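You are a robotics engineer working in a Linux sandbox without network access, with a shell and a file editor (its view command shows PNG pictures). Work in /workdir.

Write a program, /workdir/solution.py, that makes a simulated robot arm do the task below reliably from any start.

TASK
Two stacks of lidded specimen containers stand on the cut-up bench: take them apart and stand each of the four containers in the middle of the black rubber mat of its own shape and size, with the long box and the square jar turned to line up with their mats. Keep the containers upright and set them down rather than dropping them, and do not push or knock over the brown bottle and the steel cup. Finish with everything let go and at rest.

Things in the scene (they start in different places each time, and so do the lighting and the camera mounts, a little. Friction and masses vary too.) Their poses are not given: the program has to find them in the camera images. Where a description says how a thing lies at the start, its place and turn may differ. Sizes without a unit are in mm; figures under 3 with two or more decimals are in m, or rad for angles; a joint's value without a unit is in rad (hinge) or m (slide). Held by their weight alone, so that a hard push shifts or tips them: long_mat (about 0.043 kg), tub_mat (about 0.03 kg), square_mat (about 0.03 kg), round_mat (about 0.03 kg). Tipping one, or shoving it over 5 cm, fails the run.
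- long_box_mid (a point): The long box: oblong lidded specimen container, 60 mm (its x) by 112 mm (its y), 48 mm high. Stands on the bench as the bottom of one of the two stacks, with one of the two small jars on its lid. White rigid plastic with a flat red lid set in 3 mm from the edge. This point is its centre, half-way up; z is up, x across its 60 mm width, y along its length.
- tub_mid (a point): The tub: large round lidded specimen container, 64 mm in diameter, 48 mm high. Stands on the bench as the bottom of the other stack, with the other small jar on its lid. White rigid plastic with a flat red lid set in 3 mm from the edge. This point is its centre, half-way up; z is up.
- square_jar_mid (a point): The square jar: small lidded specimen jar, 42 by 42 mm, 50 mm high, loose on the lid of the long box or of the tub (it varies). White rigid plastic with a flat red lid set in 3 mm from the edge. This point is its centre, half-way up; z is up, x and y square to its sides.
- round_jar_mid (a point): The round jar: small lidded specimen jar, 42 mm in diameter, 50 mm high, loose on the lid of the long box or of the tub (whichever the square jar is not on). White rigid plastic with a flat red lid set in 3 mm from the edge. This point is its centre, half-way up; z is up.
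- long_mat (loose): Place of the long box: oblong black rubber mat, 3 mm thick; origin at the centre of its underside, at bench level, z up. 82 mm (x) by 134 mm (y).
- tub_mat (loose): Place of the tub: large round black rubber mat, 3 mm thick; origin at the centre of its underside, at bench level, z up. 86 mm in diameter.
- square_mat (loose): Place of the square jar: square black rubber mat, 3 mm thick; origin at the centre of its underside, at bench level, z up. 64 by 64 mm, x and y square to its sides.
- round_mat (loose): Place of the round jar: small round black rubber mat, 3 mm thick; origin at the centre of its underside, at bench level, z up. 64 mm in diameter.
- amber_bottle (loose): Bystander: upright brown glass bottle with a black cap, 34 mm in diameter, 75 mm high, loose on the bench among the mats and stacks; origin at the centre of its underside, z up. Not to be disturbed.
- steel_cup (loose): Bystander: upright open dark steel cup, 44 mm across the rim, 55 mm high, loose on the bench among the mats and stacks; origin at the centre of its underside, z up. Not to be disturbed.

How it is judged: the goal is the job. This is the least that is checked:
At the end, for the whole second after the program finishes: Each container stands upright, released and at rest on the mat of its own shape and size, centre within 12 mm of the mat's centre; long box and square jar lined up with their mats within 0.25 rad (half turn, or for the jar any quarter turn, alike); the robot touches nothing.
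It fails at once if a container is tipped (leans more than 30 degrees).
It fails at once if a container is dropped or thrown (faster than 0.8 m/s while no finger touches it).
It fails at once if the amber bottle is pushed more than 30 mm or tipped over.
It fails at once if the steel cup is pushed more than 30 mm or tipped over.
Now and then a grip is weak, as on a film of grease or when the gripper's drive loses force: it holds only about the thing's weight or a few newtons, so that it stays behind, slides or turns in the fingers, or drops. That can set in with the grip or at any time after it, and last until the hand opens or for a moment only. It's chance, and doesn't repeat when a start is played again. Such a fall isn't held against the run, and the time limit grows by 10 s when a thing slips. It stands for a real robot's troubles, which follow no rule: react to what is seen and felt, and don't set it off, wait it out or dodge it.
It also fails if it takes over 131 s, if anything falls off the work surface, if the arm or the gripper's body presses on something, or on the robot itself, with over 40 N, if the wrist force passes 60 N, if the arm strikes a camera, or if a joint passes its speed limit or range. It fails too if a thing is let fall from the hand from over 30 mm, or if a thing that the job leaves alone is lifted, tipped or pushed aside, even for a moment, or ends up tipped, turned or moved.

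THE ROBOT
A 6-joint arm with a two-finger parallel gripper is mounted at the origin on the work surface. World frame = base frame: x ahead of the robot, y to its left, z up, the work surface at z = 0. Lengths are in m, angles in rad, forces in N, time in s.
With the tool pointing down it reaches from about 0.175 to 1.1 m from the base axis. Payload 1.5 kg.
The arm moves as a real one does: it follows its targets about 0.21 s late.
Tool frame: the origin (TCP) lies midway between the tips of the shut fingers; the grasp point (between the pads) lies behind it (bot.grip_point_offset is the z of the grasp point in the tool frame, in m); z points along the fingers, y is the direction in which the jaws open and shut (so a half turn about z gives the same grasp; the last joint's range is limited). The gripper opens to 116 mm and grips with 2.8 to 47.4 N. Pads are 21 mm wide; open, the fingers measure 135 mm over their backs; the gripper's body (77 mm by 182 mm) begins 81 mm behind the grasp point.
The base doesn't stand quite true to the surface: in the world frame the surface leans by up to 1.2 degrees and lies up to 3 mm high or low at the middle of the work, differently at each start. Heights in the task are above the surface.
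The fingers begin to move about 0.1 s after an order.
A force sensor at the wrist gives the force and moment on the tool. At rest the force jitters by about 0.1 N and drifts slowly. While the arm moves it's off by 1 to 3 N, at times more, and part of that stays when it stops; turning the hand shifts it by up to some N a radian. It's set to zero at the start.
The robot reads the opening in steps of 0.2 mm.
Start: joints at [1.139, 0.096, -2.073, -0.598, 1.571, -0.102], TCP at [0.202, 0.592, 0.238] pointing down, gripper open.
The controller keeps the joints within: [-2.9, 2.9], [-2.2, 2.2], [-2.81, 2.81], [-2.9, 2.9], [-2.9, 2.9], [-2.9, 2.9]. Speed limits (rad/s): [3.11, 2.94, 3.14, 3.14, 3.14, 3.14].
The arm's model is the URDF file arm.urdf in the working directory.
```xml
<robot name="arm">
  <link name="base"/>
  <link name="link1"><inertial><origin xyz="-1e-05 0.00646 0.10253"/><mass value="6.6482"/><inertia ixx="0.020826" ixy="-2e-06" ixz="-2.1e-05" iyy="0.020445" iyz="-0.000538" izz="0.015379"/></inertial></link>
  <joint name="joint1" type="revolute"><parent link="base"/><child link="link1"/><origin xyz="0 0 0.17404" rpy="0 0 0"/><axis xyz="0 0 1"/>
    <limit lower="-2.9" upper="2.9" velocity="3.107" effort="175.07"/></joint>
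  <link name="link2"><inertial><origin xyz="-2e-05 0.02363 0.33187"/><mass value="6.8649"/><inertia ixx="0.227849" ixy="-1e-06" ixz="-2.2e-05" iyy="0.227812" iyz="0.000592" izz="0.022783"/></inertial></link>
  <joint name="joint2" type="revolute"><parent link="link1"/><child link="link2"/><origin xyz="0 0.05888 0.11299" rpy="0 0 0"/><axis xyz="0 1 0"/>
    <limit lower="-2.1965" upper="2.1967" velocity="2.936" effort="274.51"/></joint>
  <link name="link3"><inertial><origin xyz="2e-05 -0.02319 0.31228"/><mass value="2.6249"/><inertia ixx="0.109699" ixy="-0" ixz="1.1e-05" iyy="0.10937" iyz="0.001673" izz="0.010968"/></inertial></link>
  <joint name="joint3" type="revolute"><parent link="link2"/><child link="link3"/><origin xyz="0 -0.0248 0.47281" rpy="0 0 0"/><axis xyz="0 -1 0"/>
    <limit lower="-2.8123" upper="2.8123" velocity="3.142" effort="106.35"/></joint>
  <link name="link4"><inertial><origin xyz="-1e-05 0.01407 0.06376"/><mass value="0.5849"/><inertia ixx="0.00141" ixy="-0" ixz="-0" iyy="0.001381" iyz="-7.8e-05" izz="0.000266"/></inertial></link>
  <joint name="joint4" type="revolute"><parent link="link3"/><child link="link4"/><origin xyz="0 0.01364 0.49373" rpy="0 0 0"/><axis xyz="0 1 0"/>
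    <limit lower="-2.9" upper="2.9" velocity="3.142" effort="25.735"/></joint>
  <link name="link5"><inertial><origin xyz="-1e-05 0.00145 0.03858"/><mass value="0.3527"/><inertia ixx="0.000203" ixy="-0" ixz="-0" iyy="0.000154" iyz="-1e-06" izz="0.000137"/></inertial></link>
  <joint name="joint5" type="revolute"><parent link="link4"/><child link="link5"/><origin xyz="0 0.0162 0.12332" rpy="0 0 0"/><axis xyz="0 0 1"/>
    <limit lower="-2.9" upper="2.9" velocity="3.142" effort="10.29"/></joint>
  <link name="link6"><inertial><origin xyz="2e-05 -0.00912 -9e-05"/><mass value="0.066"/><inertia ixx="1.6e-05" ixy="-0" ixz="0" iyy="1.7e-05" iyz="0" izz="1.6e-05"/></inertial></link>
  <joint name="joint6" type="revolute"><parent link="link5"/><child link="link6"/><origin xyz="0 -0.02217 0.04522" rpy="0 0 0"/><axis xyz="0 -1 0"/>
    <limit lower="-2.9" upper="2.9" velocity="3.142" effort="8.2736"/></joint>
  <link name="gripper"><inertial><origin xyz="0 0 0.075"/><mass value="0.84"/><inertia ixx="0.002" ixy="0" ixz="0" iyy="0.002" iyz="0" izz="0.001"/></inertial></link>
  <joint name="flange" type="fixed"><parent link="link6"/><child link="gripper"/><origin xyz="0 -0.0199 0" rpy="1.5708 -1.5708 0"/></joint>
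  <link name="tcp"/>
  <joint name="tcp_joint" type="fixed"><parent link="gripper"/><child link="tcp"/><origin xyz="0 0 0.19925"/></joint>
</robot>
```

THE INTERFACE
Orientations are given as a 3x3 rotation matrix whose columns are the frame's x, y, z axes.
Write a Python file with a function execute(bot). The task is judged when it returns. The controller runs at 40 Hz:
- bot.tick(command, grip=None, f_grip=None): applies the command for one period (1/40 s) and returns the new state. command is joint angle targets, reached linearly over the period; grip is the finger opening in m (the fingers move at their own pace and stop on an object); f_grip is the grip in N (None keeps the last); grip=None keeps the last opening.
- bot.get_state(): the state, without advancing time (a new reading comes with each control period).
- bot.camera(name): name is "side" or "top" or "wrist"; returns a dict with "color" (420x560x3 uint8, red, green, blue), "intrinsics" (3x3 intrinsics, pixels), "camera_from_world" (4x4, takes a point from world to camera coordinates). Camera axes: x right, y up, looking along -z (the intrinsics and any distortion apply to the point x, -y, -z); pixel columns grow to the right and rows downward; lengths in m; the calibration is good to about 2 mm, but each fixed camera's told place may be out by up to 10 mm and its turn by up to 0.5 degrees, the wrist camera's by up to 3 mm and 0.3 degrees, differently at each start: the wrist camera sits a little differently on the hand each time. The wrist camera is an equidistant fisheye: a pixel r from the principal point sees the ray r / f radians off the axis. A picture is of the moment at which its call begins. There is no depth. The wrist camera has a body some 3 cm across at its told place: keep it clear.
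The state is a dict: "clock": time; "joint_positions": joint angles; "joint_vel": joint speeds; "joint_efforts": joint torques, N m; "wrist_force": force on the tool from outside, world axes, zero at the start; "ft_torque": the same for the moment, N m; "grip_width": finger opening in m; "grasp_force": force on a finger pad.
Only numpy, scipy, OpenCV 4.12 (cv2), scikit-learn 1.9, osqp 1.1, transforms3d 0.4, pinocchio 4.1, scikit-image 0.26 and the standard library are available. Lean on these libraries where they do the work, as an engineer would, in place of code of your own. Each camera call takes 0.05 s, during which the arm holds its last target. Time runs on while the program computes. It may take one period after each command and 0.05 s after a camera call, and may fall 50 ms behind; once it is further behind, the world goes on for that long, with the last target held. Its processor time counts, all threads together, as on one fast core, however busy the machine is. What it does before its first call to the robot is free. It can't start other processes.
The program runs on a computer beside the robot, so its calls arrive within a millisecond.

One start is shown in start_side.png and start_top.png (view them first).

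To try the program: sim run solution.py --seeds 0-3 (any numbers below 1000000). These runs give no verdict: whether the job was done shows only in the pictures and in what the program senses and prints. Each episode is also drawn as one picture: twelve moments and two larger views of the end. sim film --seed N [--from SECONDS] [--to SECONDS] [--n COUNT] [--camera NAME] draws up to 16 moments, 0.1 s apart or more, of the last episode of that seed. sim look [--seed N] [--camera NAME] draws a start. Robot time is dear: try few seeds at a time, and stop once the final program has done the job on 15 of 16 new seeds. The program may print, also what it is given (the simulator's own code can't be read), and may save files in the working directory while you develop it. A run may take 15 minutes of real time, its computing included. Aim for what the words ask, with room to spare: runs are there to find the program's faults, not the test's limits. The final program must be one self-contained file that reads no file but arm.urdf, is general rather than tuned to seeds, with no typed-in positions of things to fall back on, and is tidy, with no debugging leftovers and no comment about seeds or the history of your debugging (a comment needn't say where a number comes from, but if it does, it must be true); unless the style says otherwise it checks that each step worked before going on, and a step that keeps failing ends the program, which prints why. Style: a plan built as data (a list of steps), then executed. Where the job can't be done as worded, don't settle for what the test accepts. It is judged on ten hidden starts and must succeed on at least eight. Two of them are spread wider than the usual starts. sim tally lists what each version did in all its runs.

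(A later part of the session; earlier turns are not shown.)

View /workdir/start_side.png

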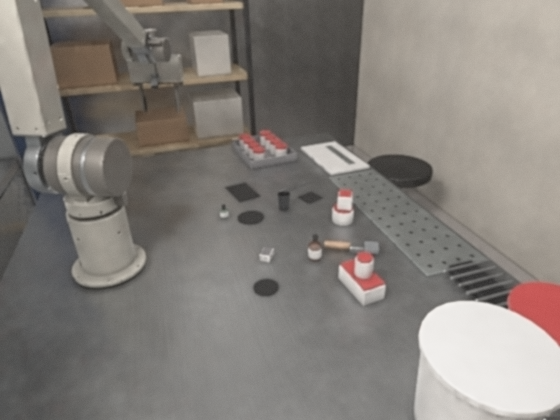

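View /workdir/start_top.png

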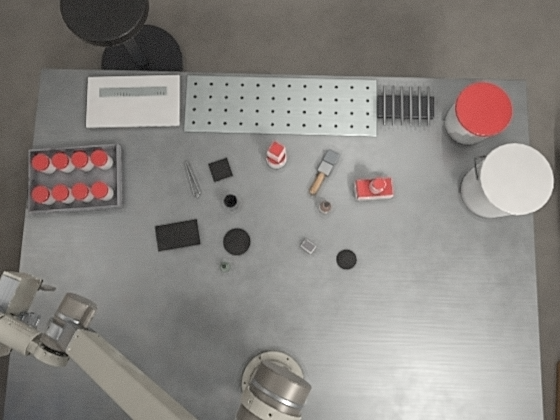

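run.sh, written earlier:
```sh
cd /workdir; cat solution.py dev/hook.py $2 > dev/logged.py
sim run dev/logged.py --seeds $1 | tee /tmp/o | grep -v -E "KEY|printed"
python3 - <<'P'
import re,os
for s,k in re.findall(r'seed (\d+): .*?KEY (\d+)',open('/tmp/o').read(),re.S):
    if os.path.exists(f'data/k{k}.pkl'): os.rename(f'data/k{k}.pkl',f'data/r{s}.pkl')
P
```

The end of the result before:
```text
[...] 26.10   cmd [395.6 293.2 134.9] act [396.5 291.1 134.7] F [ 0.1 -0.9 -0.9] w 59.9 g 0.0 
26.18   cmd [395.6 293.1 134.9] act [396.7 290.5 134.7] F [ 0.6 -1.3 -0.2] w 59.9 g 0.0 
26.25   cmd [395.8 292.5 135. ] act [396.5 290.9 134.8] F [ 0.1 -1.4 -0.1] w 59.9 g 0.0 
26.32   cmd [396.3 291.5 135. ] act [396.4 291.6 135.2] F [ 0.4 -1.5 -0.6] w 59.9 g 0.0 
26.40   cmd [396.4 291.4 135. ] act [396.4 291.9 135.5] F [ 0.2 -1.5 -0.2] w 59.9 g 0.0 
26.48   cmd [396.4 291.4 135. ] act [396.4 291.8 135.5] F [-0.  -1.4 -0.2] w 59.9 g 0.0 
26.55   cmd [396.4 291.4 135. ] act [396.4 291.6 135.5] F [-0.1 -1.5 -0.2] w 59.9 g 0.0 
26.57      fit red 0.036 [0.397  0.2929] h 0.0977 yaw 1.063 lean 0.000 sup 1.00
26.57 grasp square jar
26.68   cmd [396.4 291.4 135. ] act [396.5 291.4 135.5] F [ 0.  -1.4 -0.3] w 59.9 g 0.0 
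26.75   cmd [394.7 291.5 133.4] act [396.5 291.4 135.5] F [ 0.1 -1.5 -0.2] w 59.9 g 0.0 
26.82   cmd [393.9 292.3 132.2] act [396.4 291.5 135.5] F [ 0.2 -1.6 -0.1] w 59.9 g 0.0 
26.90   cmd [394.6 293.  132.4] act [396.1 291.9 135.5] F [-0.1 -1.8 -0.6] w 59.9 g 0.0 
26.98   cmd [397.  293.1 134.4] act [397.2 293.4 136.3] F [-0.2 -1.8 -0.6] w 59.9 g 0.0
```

```bash
cd /workdir; python3 dev/show.py 2 51 54 5 | head -30; python3 - <<'E'
import pickle,cv2,numpy as np
ims=[]
for s,ts in ((4,(23.7,24.65,36.45)),(5,(23.59,24.54,38.57)),(2,(52.08,74.36,36.41))):
    L=pickle.load(open(f'data/r{s}.pkl','rb'))
    ims.append(np.hstack([cv2.resize(min(L['shots'],key=lambda x:abs(x[1]['clock']-t))[0]['color'][170:350,215:405,::-1],None,fx=2.5,fy=2.5) for t in ts]))
cv2.imwrite('pics/m.png',np.vstack(ims))
E
```

View /workdir/pics/m.png

```text
51.08   cmd [426.2  64.   18.3] act [428.1  64.1  18.7] F [-2.2  0.7 -0.7] w 63.6 g 18.0 
51.13      fit red 0.058 [0.4278 0.0624] h 0.0501 yaw -0.000 lean 0.034 sup 1.00
51.13      look_in_hand [ 0.0012  0.0001 -0.0312] [-0.0289 -0.0203] held [ 0.0011  0.     -0.0298]
51.13 lift tub
51.26   cmd [426.4  64.   18.6] act [427.8  64.1  18.6] F [-2.   0.8  0.1] w 63.9 g 4.5 
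51.38   cmd [426.1  64.   21.1] act [426.7  64.1  18.2] F [-1.7  0.4  0.4] w 63.9 g 4.2 
51.51   cmd [425.6  64.   27.5] act [426.5  64.1  19.3] F [-2.8  0.7 -1.2] w 63.9 g 4.2 
51.63   cmd [426.2  64.   35.8] act [425.8  64.1  23.7] F [-2.6  0.1 -0.3] w 63.9 g 4.2 
51.76   cmd [426.7  64.   39.3] act [426.3  64.1  31.5] F [-2.4  1.5 -0.8] w 63.9 g 4.2 
51.88   cmd [426.2  64.   38.3] act [427.3  64.1  37.7] F [-2.6  1.3  0.2] w 63.6 g 4.2 
52.01   cmd [426.2  64.   38.3] act [426.9  64.1  38.8] F [-1.6  0.8  0.5] w 63.4 g 4.2 
52.08      fit red 0.058 [0.4262 0.0624] h 0.0502 yaw 0.000 lean 0.029 sup 1.00
52.08      look_in_hand [ 0.0015  0.0002 -0.0116] [-0.0285 -0.0074] held [ 0.0011  0.     -0.0298]
52.18   cmd [426.2  64.   38.3] act [426.1  64.1  38.2] F [-1.6  0.9  0.5] w 63.6 g 4.2 
52.31   cmd [426.3  63.8  38.4] act [425.9  64.1  38. ] F [-1.7  0.7  0.2] w 63.6 g 4.2 
52.43   cmd [426.8  62.5  39.9] act [425.8  64.1  38. ] F [-1.6  0.5  0. ] w 63.6 g 4.2 
52.56   cmd [426.9  62.6  41.1] act [425.7  64.8  38.5] F [-2.5  0.9 -0.2] w 63.6 g 4.2 
52.68   cmd [426.9  62.9  41.7] act [426.3  65.   40.1] F [-3.1  0.8 -0.3] w 63.2 g 4.2 
52.81   cmd [426.3  64.4  40.9] act [427.4  64.1  41.8] F [-3.5 -0.2  5. ] w 60.8 g 4.4 
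52.93   cmd [426.3  64.4  40.9] act [427.3  64.   41.9] F [-2.2 -0.2  5.1] w 60.3 g 8.1 
53.06   cmd [426.3  64.4  40.9] act [427.3  64.2  41.9] F [-2.4 -0.7  6.4] w 60.3 g 8.4 
53.18   cmd [422.1  65.7  37.5] act [427.3  64.2  41.9] F [-2.6 -0.8  7.1] w 60.3 g 8.4 
53.31   cmd [425.4  64.6  40. ] act [427.3  64.2  41.9] F [-2.6 -1.1  7.1] w 60.3 g 8.5 
53.43   cmd [425.4  64.6  40. ] act [427.3  64.2  41.9] F [-2.7 -1.1  7.1] w 60.3 g 8.5 
53.56   cmd [424.4  64.7  39. ] act [427.3  64.2  41.9] F [-2.7 -1.   7.1] w 60.3 g 8.5 
53.68   cmd [424.4  64.7  39. ] act [427.3  64.2  41.9] F [-2.7 -1.   7.1] w 60.3 g 8.5 
53.81   cmd [424.4  64.7  39. ] act [427.3  64.2  41.9] F [-2.7 -1.   7.2] w 60.3 g 8.5 
53.93   cmd [424.4  64.7  39. ] act [427.3  64.2  41.9] F [-2.6 -1.1  7.1] w 60.3 g 8.5
```

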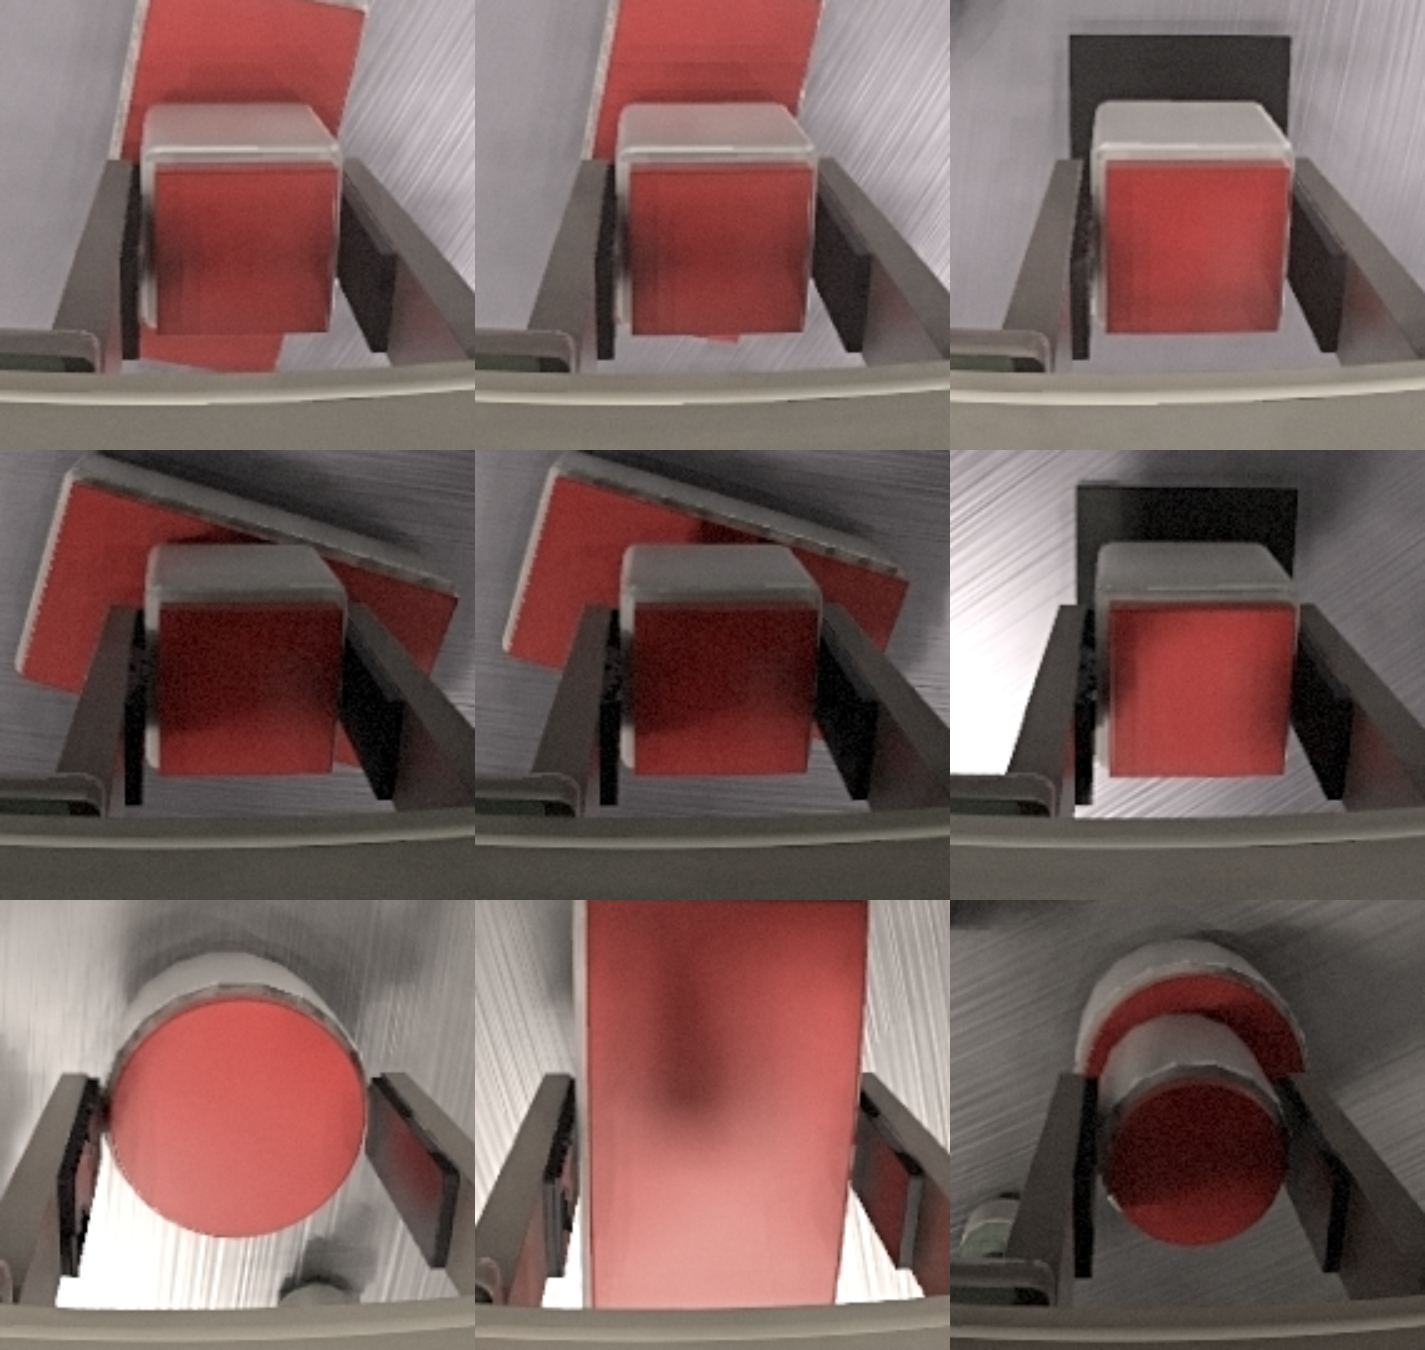

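```bash
cd /workdir; PYTHONPATH=dev python3 - <<'E'
import ed
from ed import R
def between(a,b,new):
    s=ed.s; i=s.index(a); j=s.index(b,i); R(s[i:j],new)
R("MIN_SUPPORT = 0.6\n",'''MIN_SUPPORT = 0.6

# How far a fit may stray from its guess: shifts along x, y, z and turns about them.
STANDING = np.array([0.05, 0.05, 0.0005, 0.002, 0.002, 1.0])
FALLEN = np.array([0.05, 0.05, 0.02, 0.05, 0.05, 1.0])
IN_HAND = np.array([0.001, 0.002, 0.02, 0.001, 0.05, 0.005])
''')
between("    def fit(self","    def find_lid",'''    def fit(self, outline, guess, views, freedom, pivot=None):
        """Refine a pose on its edges, moving it about a pivot frame (by default its own).
        Returns the pose and its support."""
        pivot = guess if pivot is None else pivot
        local = np.linalg.inv(pivot) @ guess

        def residuals(x):
            errors = edges.errors(nudged(pivot, x) @ local, self.mount) - self.bias[outline.feature]
            return np.r_[errors / EDGE_NOISE, x / freedom]

        step, pose = np.zeros(6), guess
        for reach in (0.005, 0.003, 0.002):
            edges = Edges(outline, pose, views, reach)
            if len(edges.rays) < 10:
                return guess, 0.0
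            step = least_squares(residuals, step, loss="soft_l1", x_scale="jac", ftol=1e-3,
                                 max_nfev=15).x
            pose = nudged(pivot, step) @ local
        return pose, edges.support(pose, self.mount)

''')
R("radius=0.03, free=False)","radius=0.03, freedom=STANDING)")
R('''                pose, support = self.fit(c.lid, self.upright(grid.xy[ij], height, yaw), views, free)
''','''                guess = self.upright(grid.xy[ij], height, yaw)
                pose, support = self.fit(c.lid, guess, views, freedom)
''')
R("radius=0.12, free=True","radius=0.12, freedom=FALLEN"); R("heights, free=True","heights, freedom=FALLEN")
between("    def map_clutter(","    def obstacles",'''    def without(self, view, bodies):
        """The view with these bodies (outline, border, depth below it) masked out."""
        view = copy(view)
        view.clear = view.clear.copy()
        for outline, border, depth in bodies:
            points, normals = outline.samples()
            top = transform(self.poses[outline], points + border * normals)
            view.blank(view.clear, np.vstack([top, top - (0, 0, depth)]))
        return view

    def map_clutter(self, views):
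        """A cell is filled at a height if most views see something other than bench there.
        Steel tools are as grey as the bench, so at the lowest level edges count too."""
        known = [body for c in CONTAINERS
                 for body in ((c.mat, 0.003, MAT_THICKNESS), (c.lid, 0.008, c.height))]
        views = [self.without(view, known) for view in views]
        odd, edgy = [], []
        for view in views:
            image = np.log(cv2.medianBlur(view.rgb, 5) + np.float32(20))
            change = image - np.log(cv2.medianBlur(view.rgb, 101) + np.float32(20))
            mask = (np.abs(change.mean(2)) > 0.16) | (np.ptp(change, axis=2) > 0.09)
            edges = ndimage.gaussian_gradient_magnitude(view.features["dark"], 1.0) > 0.018
            odd.append(close_gaps(mask, 7))
            edgy.append(close_gaps(mask | edges, 7))
        self.clutter = np.zeros(self.grid.shape)
        for height in CLUTTER_LEVELS:
            share = self.fuse(views, edgy if height == CLUTTER_LEVELS[0] else odd,
                              self.point(self.grid.xy, height), prior=0, prior_weight=1)
            self.clutter[ndimage.binary_opening(share > 0.58, np.ones((3, 3)))] = height
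        for c in CONTAINERS:
            self.clutter[self.footprint(c.mat, 0.008) | self.footprint(c.lid, 0.012)] = 0

    def refit_mat(self, c, view):
        """Update the mat's pose from its rim around the container. False if it is not seen."""
        view = self.without(view, [(c.lid, LID_INSET + 0.001, c.height)])
        for dx, dy in product((0, 0.008, -0.008), repeat=2):
            pose, support = self.fit(c.mat, frame((dx, dy, 0)) @ self.poses[c.mat], [view], STANDING)
            if support > GOOD_SUPPORT:
                self.poses[c.mat] = self.upright(pose[:2, 3], MAT_THICKNESS, yaw_of(pose))
                return True
        return False

''')
R("def match_outline(",'''def close_gaps(mask, size):
    return cv2.morphologyEx(mask.astype(np.float32), cv2.MORPH_CLOSE, np.ones((size, size)))


def match_outline(''')
R("MIN_SUPPORT = 0.6\n","MIN_SUPPORT = 0.6\nGOOD_SUPPORT = 0.8\n")
R("                if best_support > 0.85:","                if best_support > GOOD_SUPPORT:")
R("    def read_survey(",'''    def floor(self, c, margin):
        """For each place of this container, the height of what is within a margin of it."""
        heights, floor = self.obstacles(c), np.zeros(self.grid.shape)
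        for height in np.unique(heights)[1:]:
            gap = cv2.distanceTransform((heights < height).astype(np.uint8), cv2.DIST_L2, 5)
            floor[gap * self.grid.cell < max(c.radius, c.width / 2 + 0.01) + margin] = height
        return floor

    def outskirts(self):
        """The cells near the rim of the surveyed area, where little is known."""
        half = np.ptp(WORK_AREA, axis=0) / 2
        return (np.abs(self.grid.xy - self.middle) > half - 0.1).any(-1)

    def read_survey(''')
between("    def look_in_hand(","    # -- choosing",'''    def look_in_hand(self, c, expected):
        """The pose of the held container's lid in the tool frame, or None."""
        view = self.look()
        grip_point = frame((0, 0, self.bot.grip_point_offset))
        tool, local = self.arm.tool, np.linalg.inv(grip_point) @ expected
        best, best_support = None, MIN_SUPPORT
        for swing, slide in product((0, 0.25, -0.25), (0, 0.01, 0.02)):
            pivot = nudged(tool @ grip_point, (0, 0, slide, 0, swing, 0))
            pose, support = self.scene.fit(c.lid, pivot @ local, [view], IN_HAND, pivot)
            if support > best_support + 0.05:
                best, best_support = np.linalg.inv(tool) @ pose, support
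            if best_support > GOOD_SUPPORT:
                break
        return best

''')
between("        grid, heights = self.scene.grid, self.scene.obstacles(c)","        cells, _ =",'''        grid, floor = self.scene.grid, self.scene.floor(c, CARRY_MARGIN)
        coarse = Grid(*WORK_AREA, 0.005)
        cost = 1 + 80 * (floor + cv2.GaussianBlur(floor, (0, 0), 8)) + 8 * self.scene.outskirts()
        cost = cost[grid.index(coarse.xy)]
        cost[np.linalg.norm(coarse.xy, axis=2) < NEAREST_REACH] = 1000
''')
R('''        return self.scene.point(xy, ramps.max(1) + CARRY_CLEARANCE + c.height - GRASP_DEPTH)
''','''        return self.scene.point(xy, ramps.max(1) + CARRY_CLEARANCE + c.height + self.held[2, 3])

    def nearest_free_spot(self, c):
        """The nearest place where the container could stand on bare bench, and its distance."""
        scene = self.scene
        free = (scene.floor(c, CARRY_MARGIN) == 0) & ~scene.outskirts()
        free &= np.linalg.norm(scene.grid.xy, axis=2) > NEAREST_REACH
        for other in CONTAINERS:
            free &= ~scene.footprint(other.mat, c.radius + 0.005)
        distance = np.linalg.norm(scene.grid.xy - self.arm.target[:2, 3], axis=2)
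        distance[~free] = np.inf
        return scene.grid.xy.reshape(-1, 2)[distance.argmin()], distance.min()
''')
between("    def between_fingers(","    # -- the steps",'''    def hand_empty(self, c):
        return self.arm.state["grip_width"] < c.lid.width - 0.006

    def grip_failing(self, c):
        state = self.arm.state
        return state["grasp_force"] < 0.6 * GRIP_FORCE or state["grip_width"] < c.width - 0.003

    def let_go(self, c):
        self.arm.set_grip(max(c.width, self.arm.state["grip_width"]) + 2 * FINGER_GAP)
        self.held = None
        self.rise()

    def ensure_held(self, c):
        """If the container has left the hand, note where, and fail."""
        if self.hand_empty(c):
            self.scene.poses[c.lid] = self.scene.upright(self.arm.tool[:2, 3], c.height, 0)
            self.lost.add(c)
            self.checked.clear()
            self.sightings.clear()
            self.held = None
            self.rise()
            raise StepFailed(f"the {c.name} slipped out of the fingers")

    def has_slipped(self, c):
        """Look at the held container and update its pose in the hand if it has moved."""
        self.ensure_held(c)
        seen = self.look_in_hand(c, self.held_as_seen)
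        if seen is None:
            return False
        shift = np.linalg.norm(seen[:3, 3] - self.held_as_seen[:3, 3])
        swing = abs(seen[0, 2] - self.held_as_seen[0, 2])
        if shift < 0.003 and swing < 0.1:
            return False
        self.held = seen @ np.linalg.inv(self.held_as_seen) @ self.held
        self.held_as_seen = seen
        return True

    def transport(self, c, goal, stop):
        """Carry the container to above a tool pose. Returns False if `stop` cut it short."""
        arm = self.arm
        points = self.route(c, arm.target[:2, 3], goal[:2, 3])
        path = np.linspace(to_coordinates(arm.target), to_coordinates(goal), len(points))
        path[:, :3] = points
        if points[0, 2] - arm.target[2, 3] > 0.025 and not arm.follow(path[:1], VERTICAL_SPEED, stop):
            return False
        return arm.follow(path, CARRY_SPEED, stop)

    def lower_onto(self, c, lid):
        """Lower the held container until it stands with its lid about here, and let go."""
        arm = self.arm
        tool = self.tool_for(c, lid, arm.target)
        gap, near = arm.target[2, 3] - tool[2, 3], raised(tool, TOUCH_GAP)
        in_air = gap > 0.002
        if gap > TOUCH_GAP:
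            bumped = arm.pushed(BUMP_FORCE)
            in_air = arm.move(near, VERTICAL_SPEED / 2, lambda: bumped() or self.hand_empty(c))
        if in_air:
            arm.tick(f_grip=LANDING_GRIP_FORCE)
            arm.wait(0.3)
            touched = arm.pushed(TOUCH_FORCE)
            arm.move(raised(tool, -TOUCH_GAP), TOUCH_SPEED,
                     lambda: touched() or self.hand_empty(c), ramp=0.1)
        arm.tick(raised(arm.target, arm.tool[2, 3] - arm.target[2, 3]))
        self.ensure_held(c)
        self.scene.poses[c.lid] = lid
        self.let_go(c)

''')
between("    def lift(self","    def set_down(",'''    def lift(self, c):
        """Lift the container clear. If the grip does not hold, put it back for a new one."""
        firm = self.arm.move(raised(self.arm.target, 0.016), VERTICAL_SPEED,
                             lambda: self.grip_failing(c))
        self.arm.wait(0.25)
        if self.has_slipped(c) or not firm:
            self.lower_onto(c, self.scene.poses[c.lid])
            raise StepFailed(f"the grip on the {c.name} did not hold")

    def carry(self, c):
        """Carry the container to above its mat. If the grip gives way, stand it on bare bench
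        for a new one, unless the mat is about as near."""
        arm, lid = self.arm, self.lid_on_mat(c)
        goal = self.grasp_pose(c, lid)
        if self.transport(c, self.tool_for(c, lid, goal), lambda: self.grip_failing(c)):
            return
        arm.wait(0.25)
        self.has_slipped(c)
        xy, distance = self.nearest_free_spot(c)
        stopover = distance + 0.04 < np.linalg.norm(goal[:2, 3] - arm.target[:2, 3])
        if stopover:
            lid, goal = self.scene.upright(xy, c.height, yaw_of(arm.target @ self.held)), arm.target
        if not (stopover and distance < 0.005):
            self.transport(c, self.tool_for(c, lid, goal), lambda: self.hand_empty(c))
            self.has_slipped(c)
        if stopover:
            self.lower_onto(c, lid)
            raise StepFailed(f"the grip on the {c.name} gave way, so it was stood on the bench")

''')
between("        views = [self.look_from(spot)]","        error = np.linalg.inv(scene.poses[c.mat])",'''        view = self.look_from(spot)
        lid = scene.find_lid(c, [view], [MAT_THICKNESS + c.height], xy)
        if lid is None:
            raise StepFailed(f"the {c.name} is not standing on its mat")
        scene.poses[c.lid] = lid
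        if not scene.refit_mat(c, view):
            print(f"little shows of the mat under the {c.name}: taking it to be where it was")
''')
R("BUMP_FORCE = 6.0\n","TOUCH_GAP = 0.004           # the last of the way down is felt for\nBUMP_FORCE = 6.0\n")
R("CARRY_CLEARANCE = 0.032","CARRY_CLEARANCE = 0.038")
R('''        arm.move(raised(tool, HOVER_HEIGHT - tool[2, 3]), TRAVEL_SPEED, ramp=0.3)
''','''        hover = raised(tool, HOVER_HEIGHT - tool[2, 3])
        if np.linalg.norm(hover[:3, 3] - arm.target[:3, 3]) > 0.003 or abs(yaw_of(hover) - yaw_of(arm.target)) > 0.05:
            arm.move(hover, TRAVEL_SPEED)
''')
E
bash dev/run.sh 6-9; for s in 6 7 8 9; do echo == $s; python3 dev/show.py $s | grep -E "in_hand|dark"; done;  python3 dev/off2.py 2 5 6 7 8 9
```

View /workdir/pics/m.png

```text
seed 6: stopped at 0.00 s: the program stopped with an error, or used up its computing time (0.0 s)
  peaks (forces smoothed over 0.04 s; joint_speed as a share of its limit): {'wrist_N': 0.0, 'joint_speed': 0.0}
    Traceback (most recent call last):
      File "/workdir/dev/logged.py", line 1015, in <module>
        for n in 'survey locate grasp lift carry set_down check let_go report_lost'.split(): _wrap(Job,n)
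                                                                                             ~~~~~^^^^^^^
      File "/workdir/dev/logged.py", line 1007, in _wrap
        f=getattr(cls,n)
    AttributeError: type object 'Job' has no attribute 'report_lost'
seed 7: stopped at 0.00 s: the program stopped with an error, or used up its computing time (0.0 s)
  peaks (forces smoothed over 0.04 s; joint_speed as a share of its limit): {'wrist_N': 0.0, 'joint_speed': 0.0}
    Traceback (most recent call last):
      File "/workdir/dev/logged.py", line 1015, in <module>
        for n in 'survey locate grasp lift carry set_down check let_go report_lost'.split(): _wrap(Job,n)
                                                                                             ~~~~~^^^^^^^
      File "/workdir/dev/logged.py", line 1007, in _wrap
        f=getattr(cls,n)
    AttributeError: type object 'Job' has no attribute 'report_lost'
seed 8: stopped at 0.00 s: the program stopped with an error, or used up its computing time (0.0 s)
  peaks (forces smoothed over 0.04 s; joint_speed as a share of its limit): {'wrist_N': 0.0, 'joint_speed': 0.0}
    Traceback (most recent call last):
      File "/workdir/dev/logged.py", line 1015, in <module>
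        for n in 'survey locate grasp lift carry set_down check let_go report_lost'.split(): _wrap(Job,n)
                                                                                             ~~~~~^^^^^^^
      File "/workdir/dev/logged.py", line 1007, in _wrap
        f=getattr(cls,n)
    AttributeError: type object 'Job' has no attribute 'report_lost'
seed 9: stopped at 0.00 s: the program stopped with an error, or used up its computing time (0.0 s)
  peaks (forces smoothed over 0.04 s; joint_speed as a share of its limit): {'wrist_N': 0.0, 'joint_speed': 0.0}
    Traceback (most recent call last):
      File "/workdir/dev/logged.py", line 1015, in <module>
        for n in 'survey locate grasp lift carry set_down check let_go report_lost'.split(): _wrap(Job,n)
                                                                                             ~~~~~^^^^^^^
      File "/workdir/dev/logged.py", line 1007, in _wrap
        f=getattr(cls,n)
    AttributeError: type object 'Job' has no attribute 'report_lost'
4 run
== 6
== 7
== 8
== 9
Traceback (most recent call last):
  File "/workdir/dev/show.py", line 4, in <module>
    L=pickle.load(open(f'data/r{sys.argv[1]}.pkl','rb'))
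                  ~~~~^^^^^^^^^^^^^^^^^^^^^^^^^^^^^^^^^
FileNotFoundError: [Errno 2] No such file or directory: 'data/r6.pkl'
Traceback (most recent call last):
  File "/workdir/dev/show.py", line 4, in <module>
    L=pickle.load(open(f'data/r{sys.argv[1]}.pkl','rb'))
                  ~~~~^^^^^^^^^^^^^^^^^^^^^^^^^^^^^^^^^
FileNotFoundError: [Errno 2] No such file or directory: 'data/r7.pkl'
Traceback (most recent call last):
  File "/workdir/dev/show.py", line 4, in <module>
    L=pickle.load(open(f'data/r{sys.argv[1]}.pkl','rb'))
                  ~~~~^^^^^^^^^^^^^^^^^^^^^^^^^^^^^^^^^
FileNotFoundError: [Errno 2] No such file or directory: 'data/r8.pkl'
Traceback (most recent call last):
  File "/workdir/dev/show.py", line 4, in <module>
    L=pickle.load(open(f'data/r{sys.argv[1]}.pkl','rb'))
                  ~~~~^^^^^^^^^^^^^^^^^^^^^^^^^^^^^^^^^
FileNotFoundError: [Errno 2] No such file or directory: 'data/r9.pkl'
Traceback (most recent call last):
  File "/workdir/dev/off2.py", line 6, in <module>
    L=pickle.load(open(f'data/r{s}.pkl','rb'))
                  ~~~~^^^^^^^^^^^^^^^^^^^^^^^
FileNotFoundError: [Errno 2] No such file or directory: 'data/r6.pkl'
```

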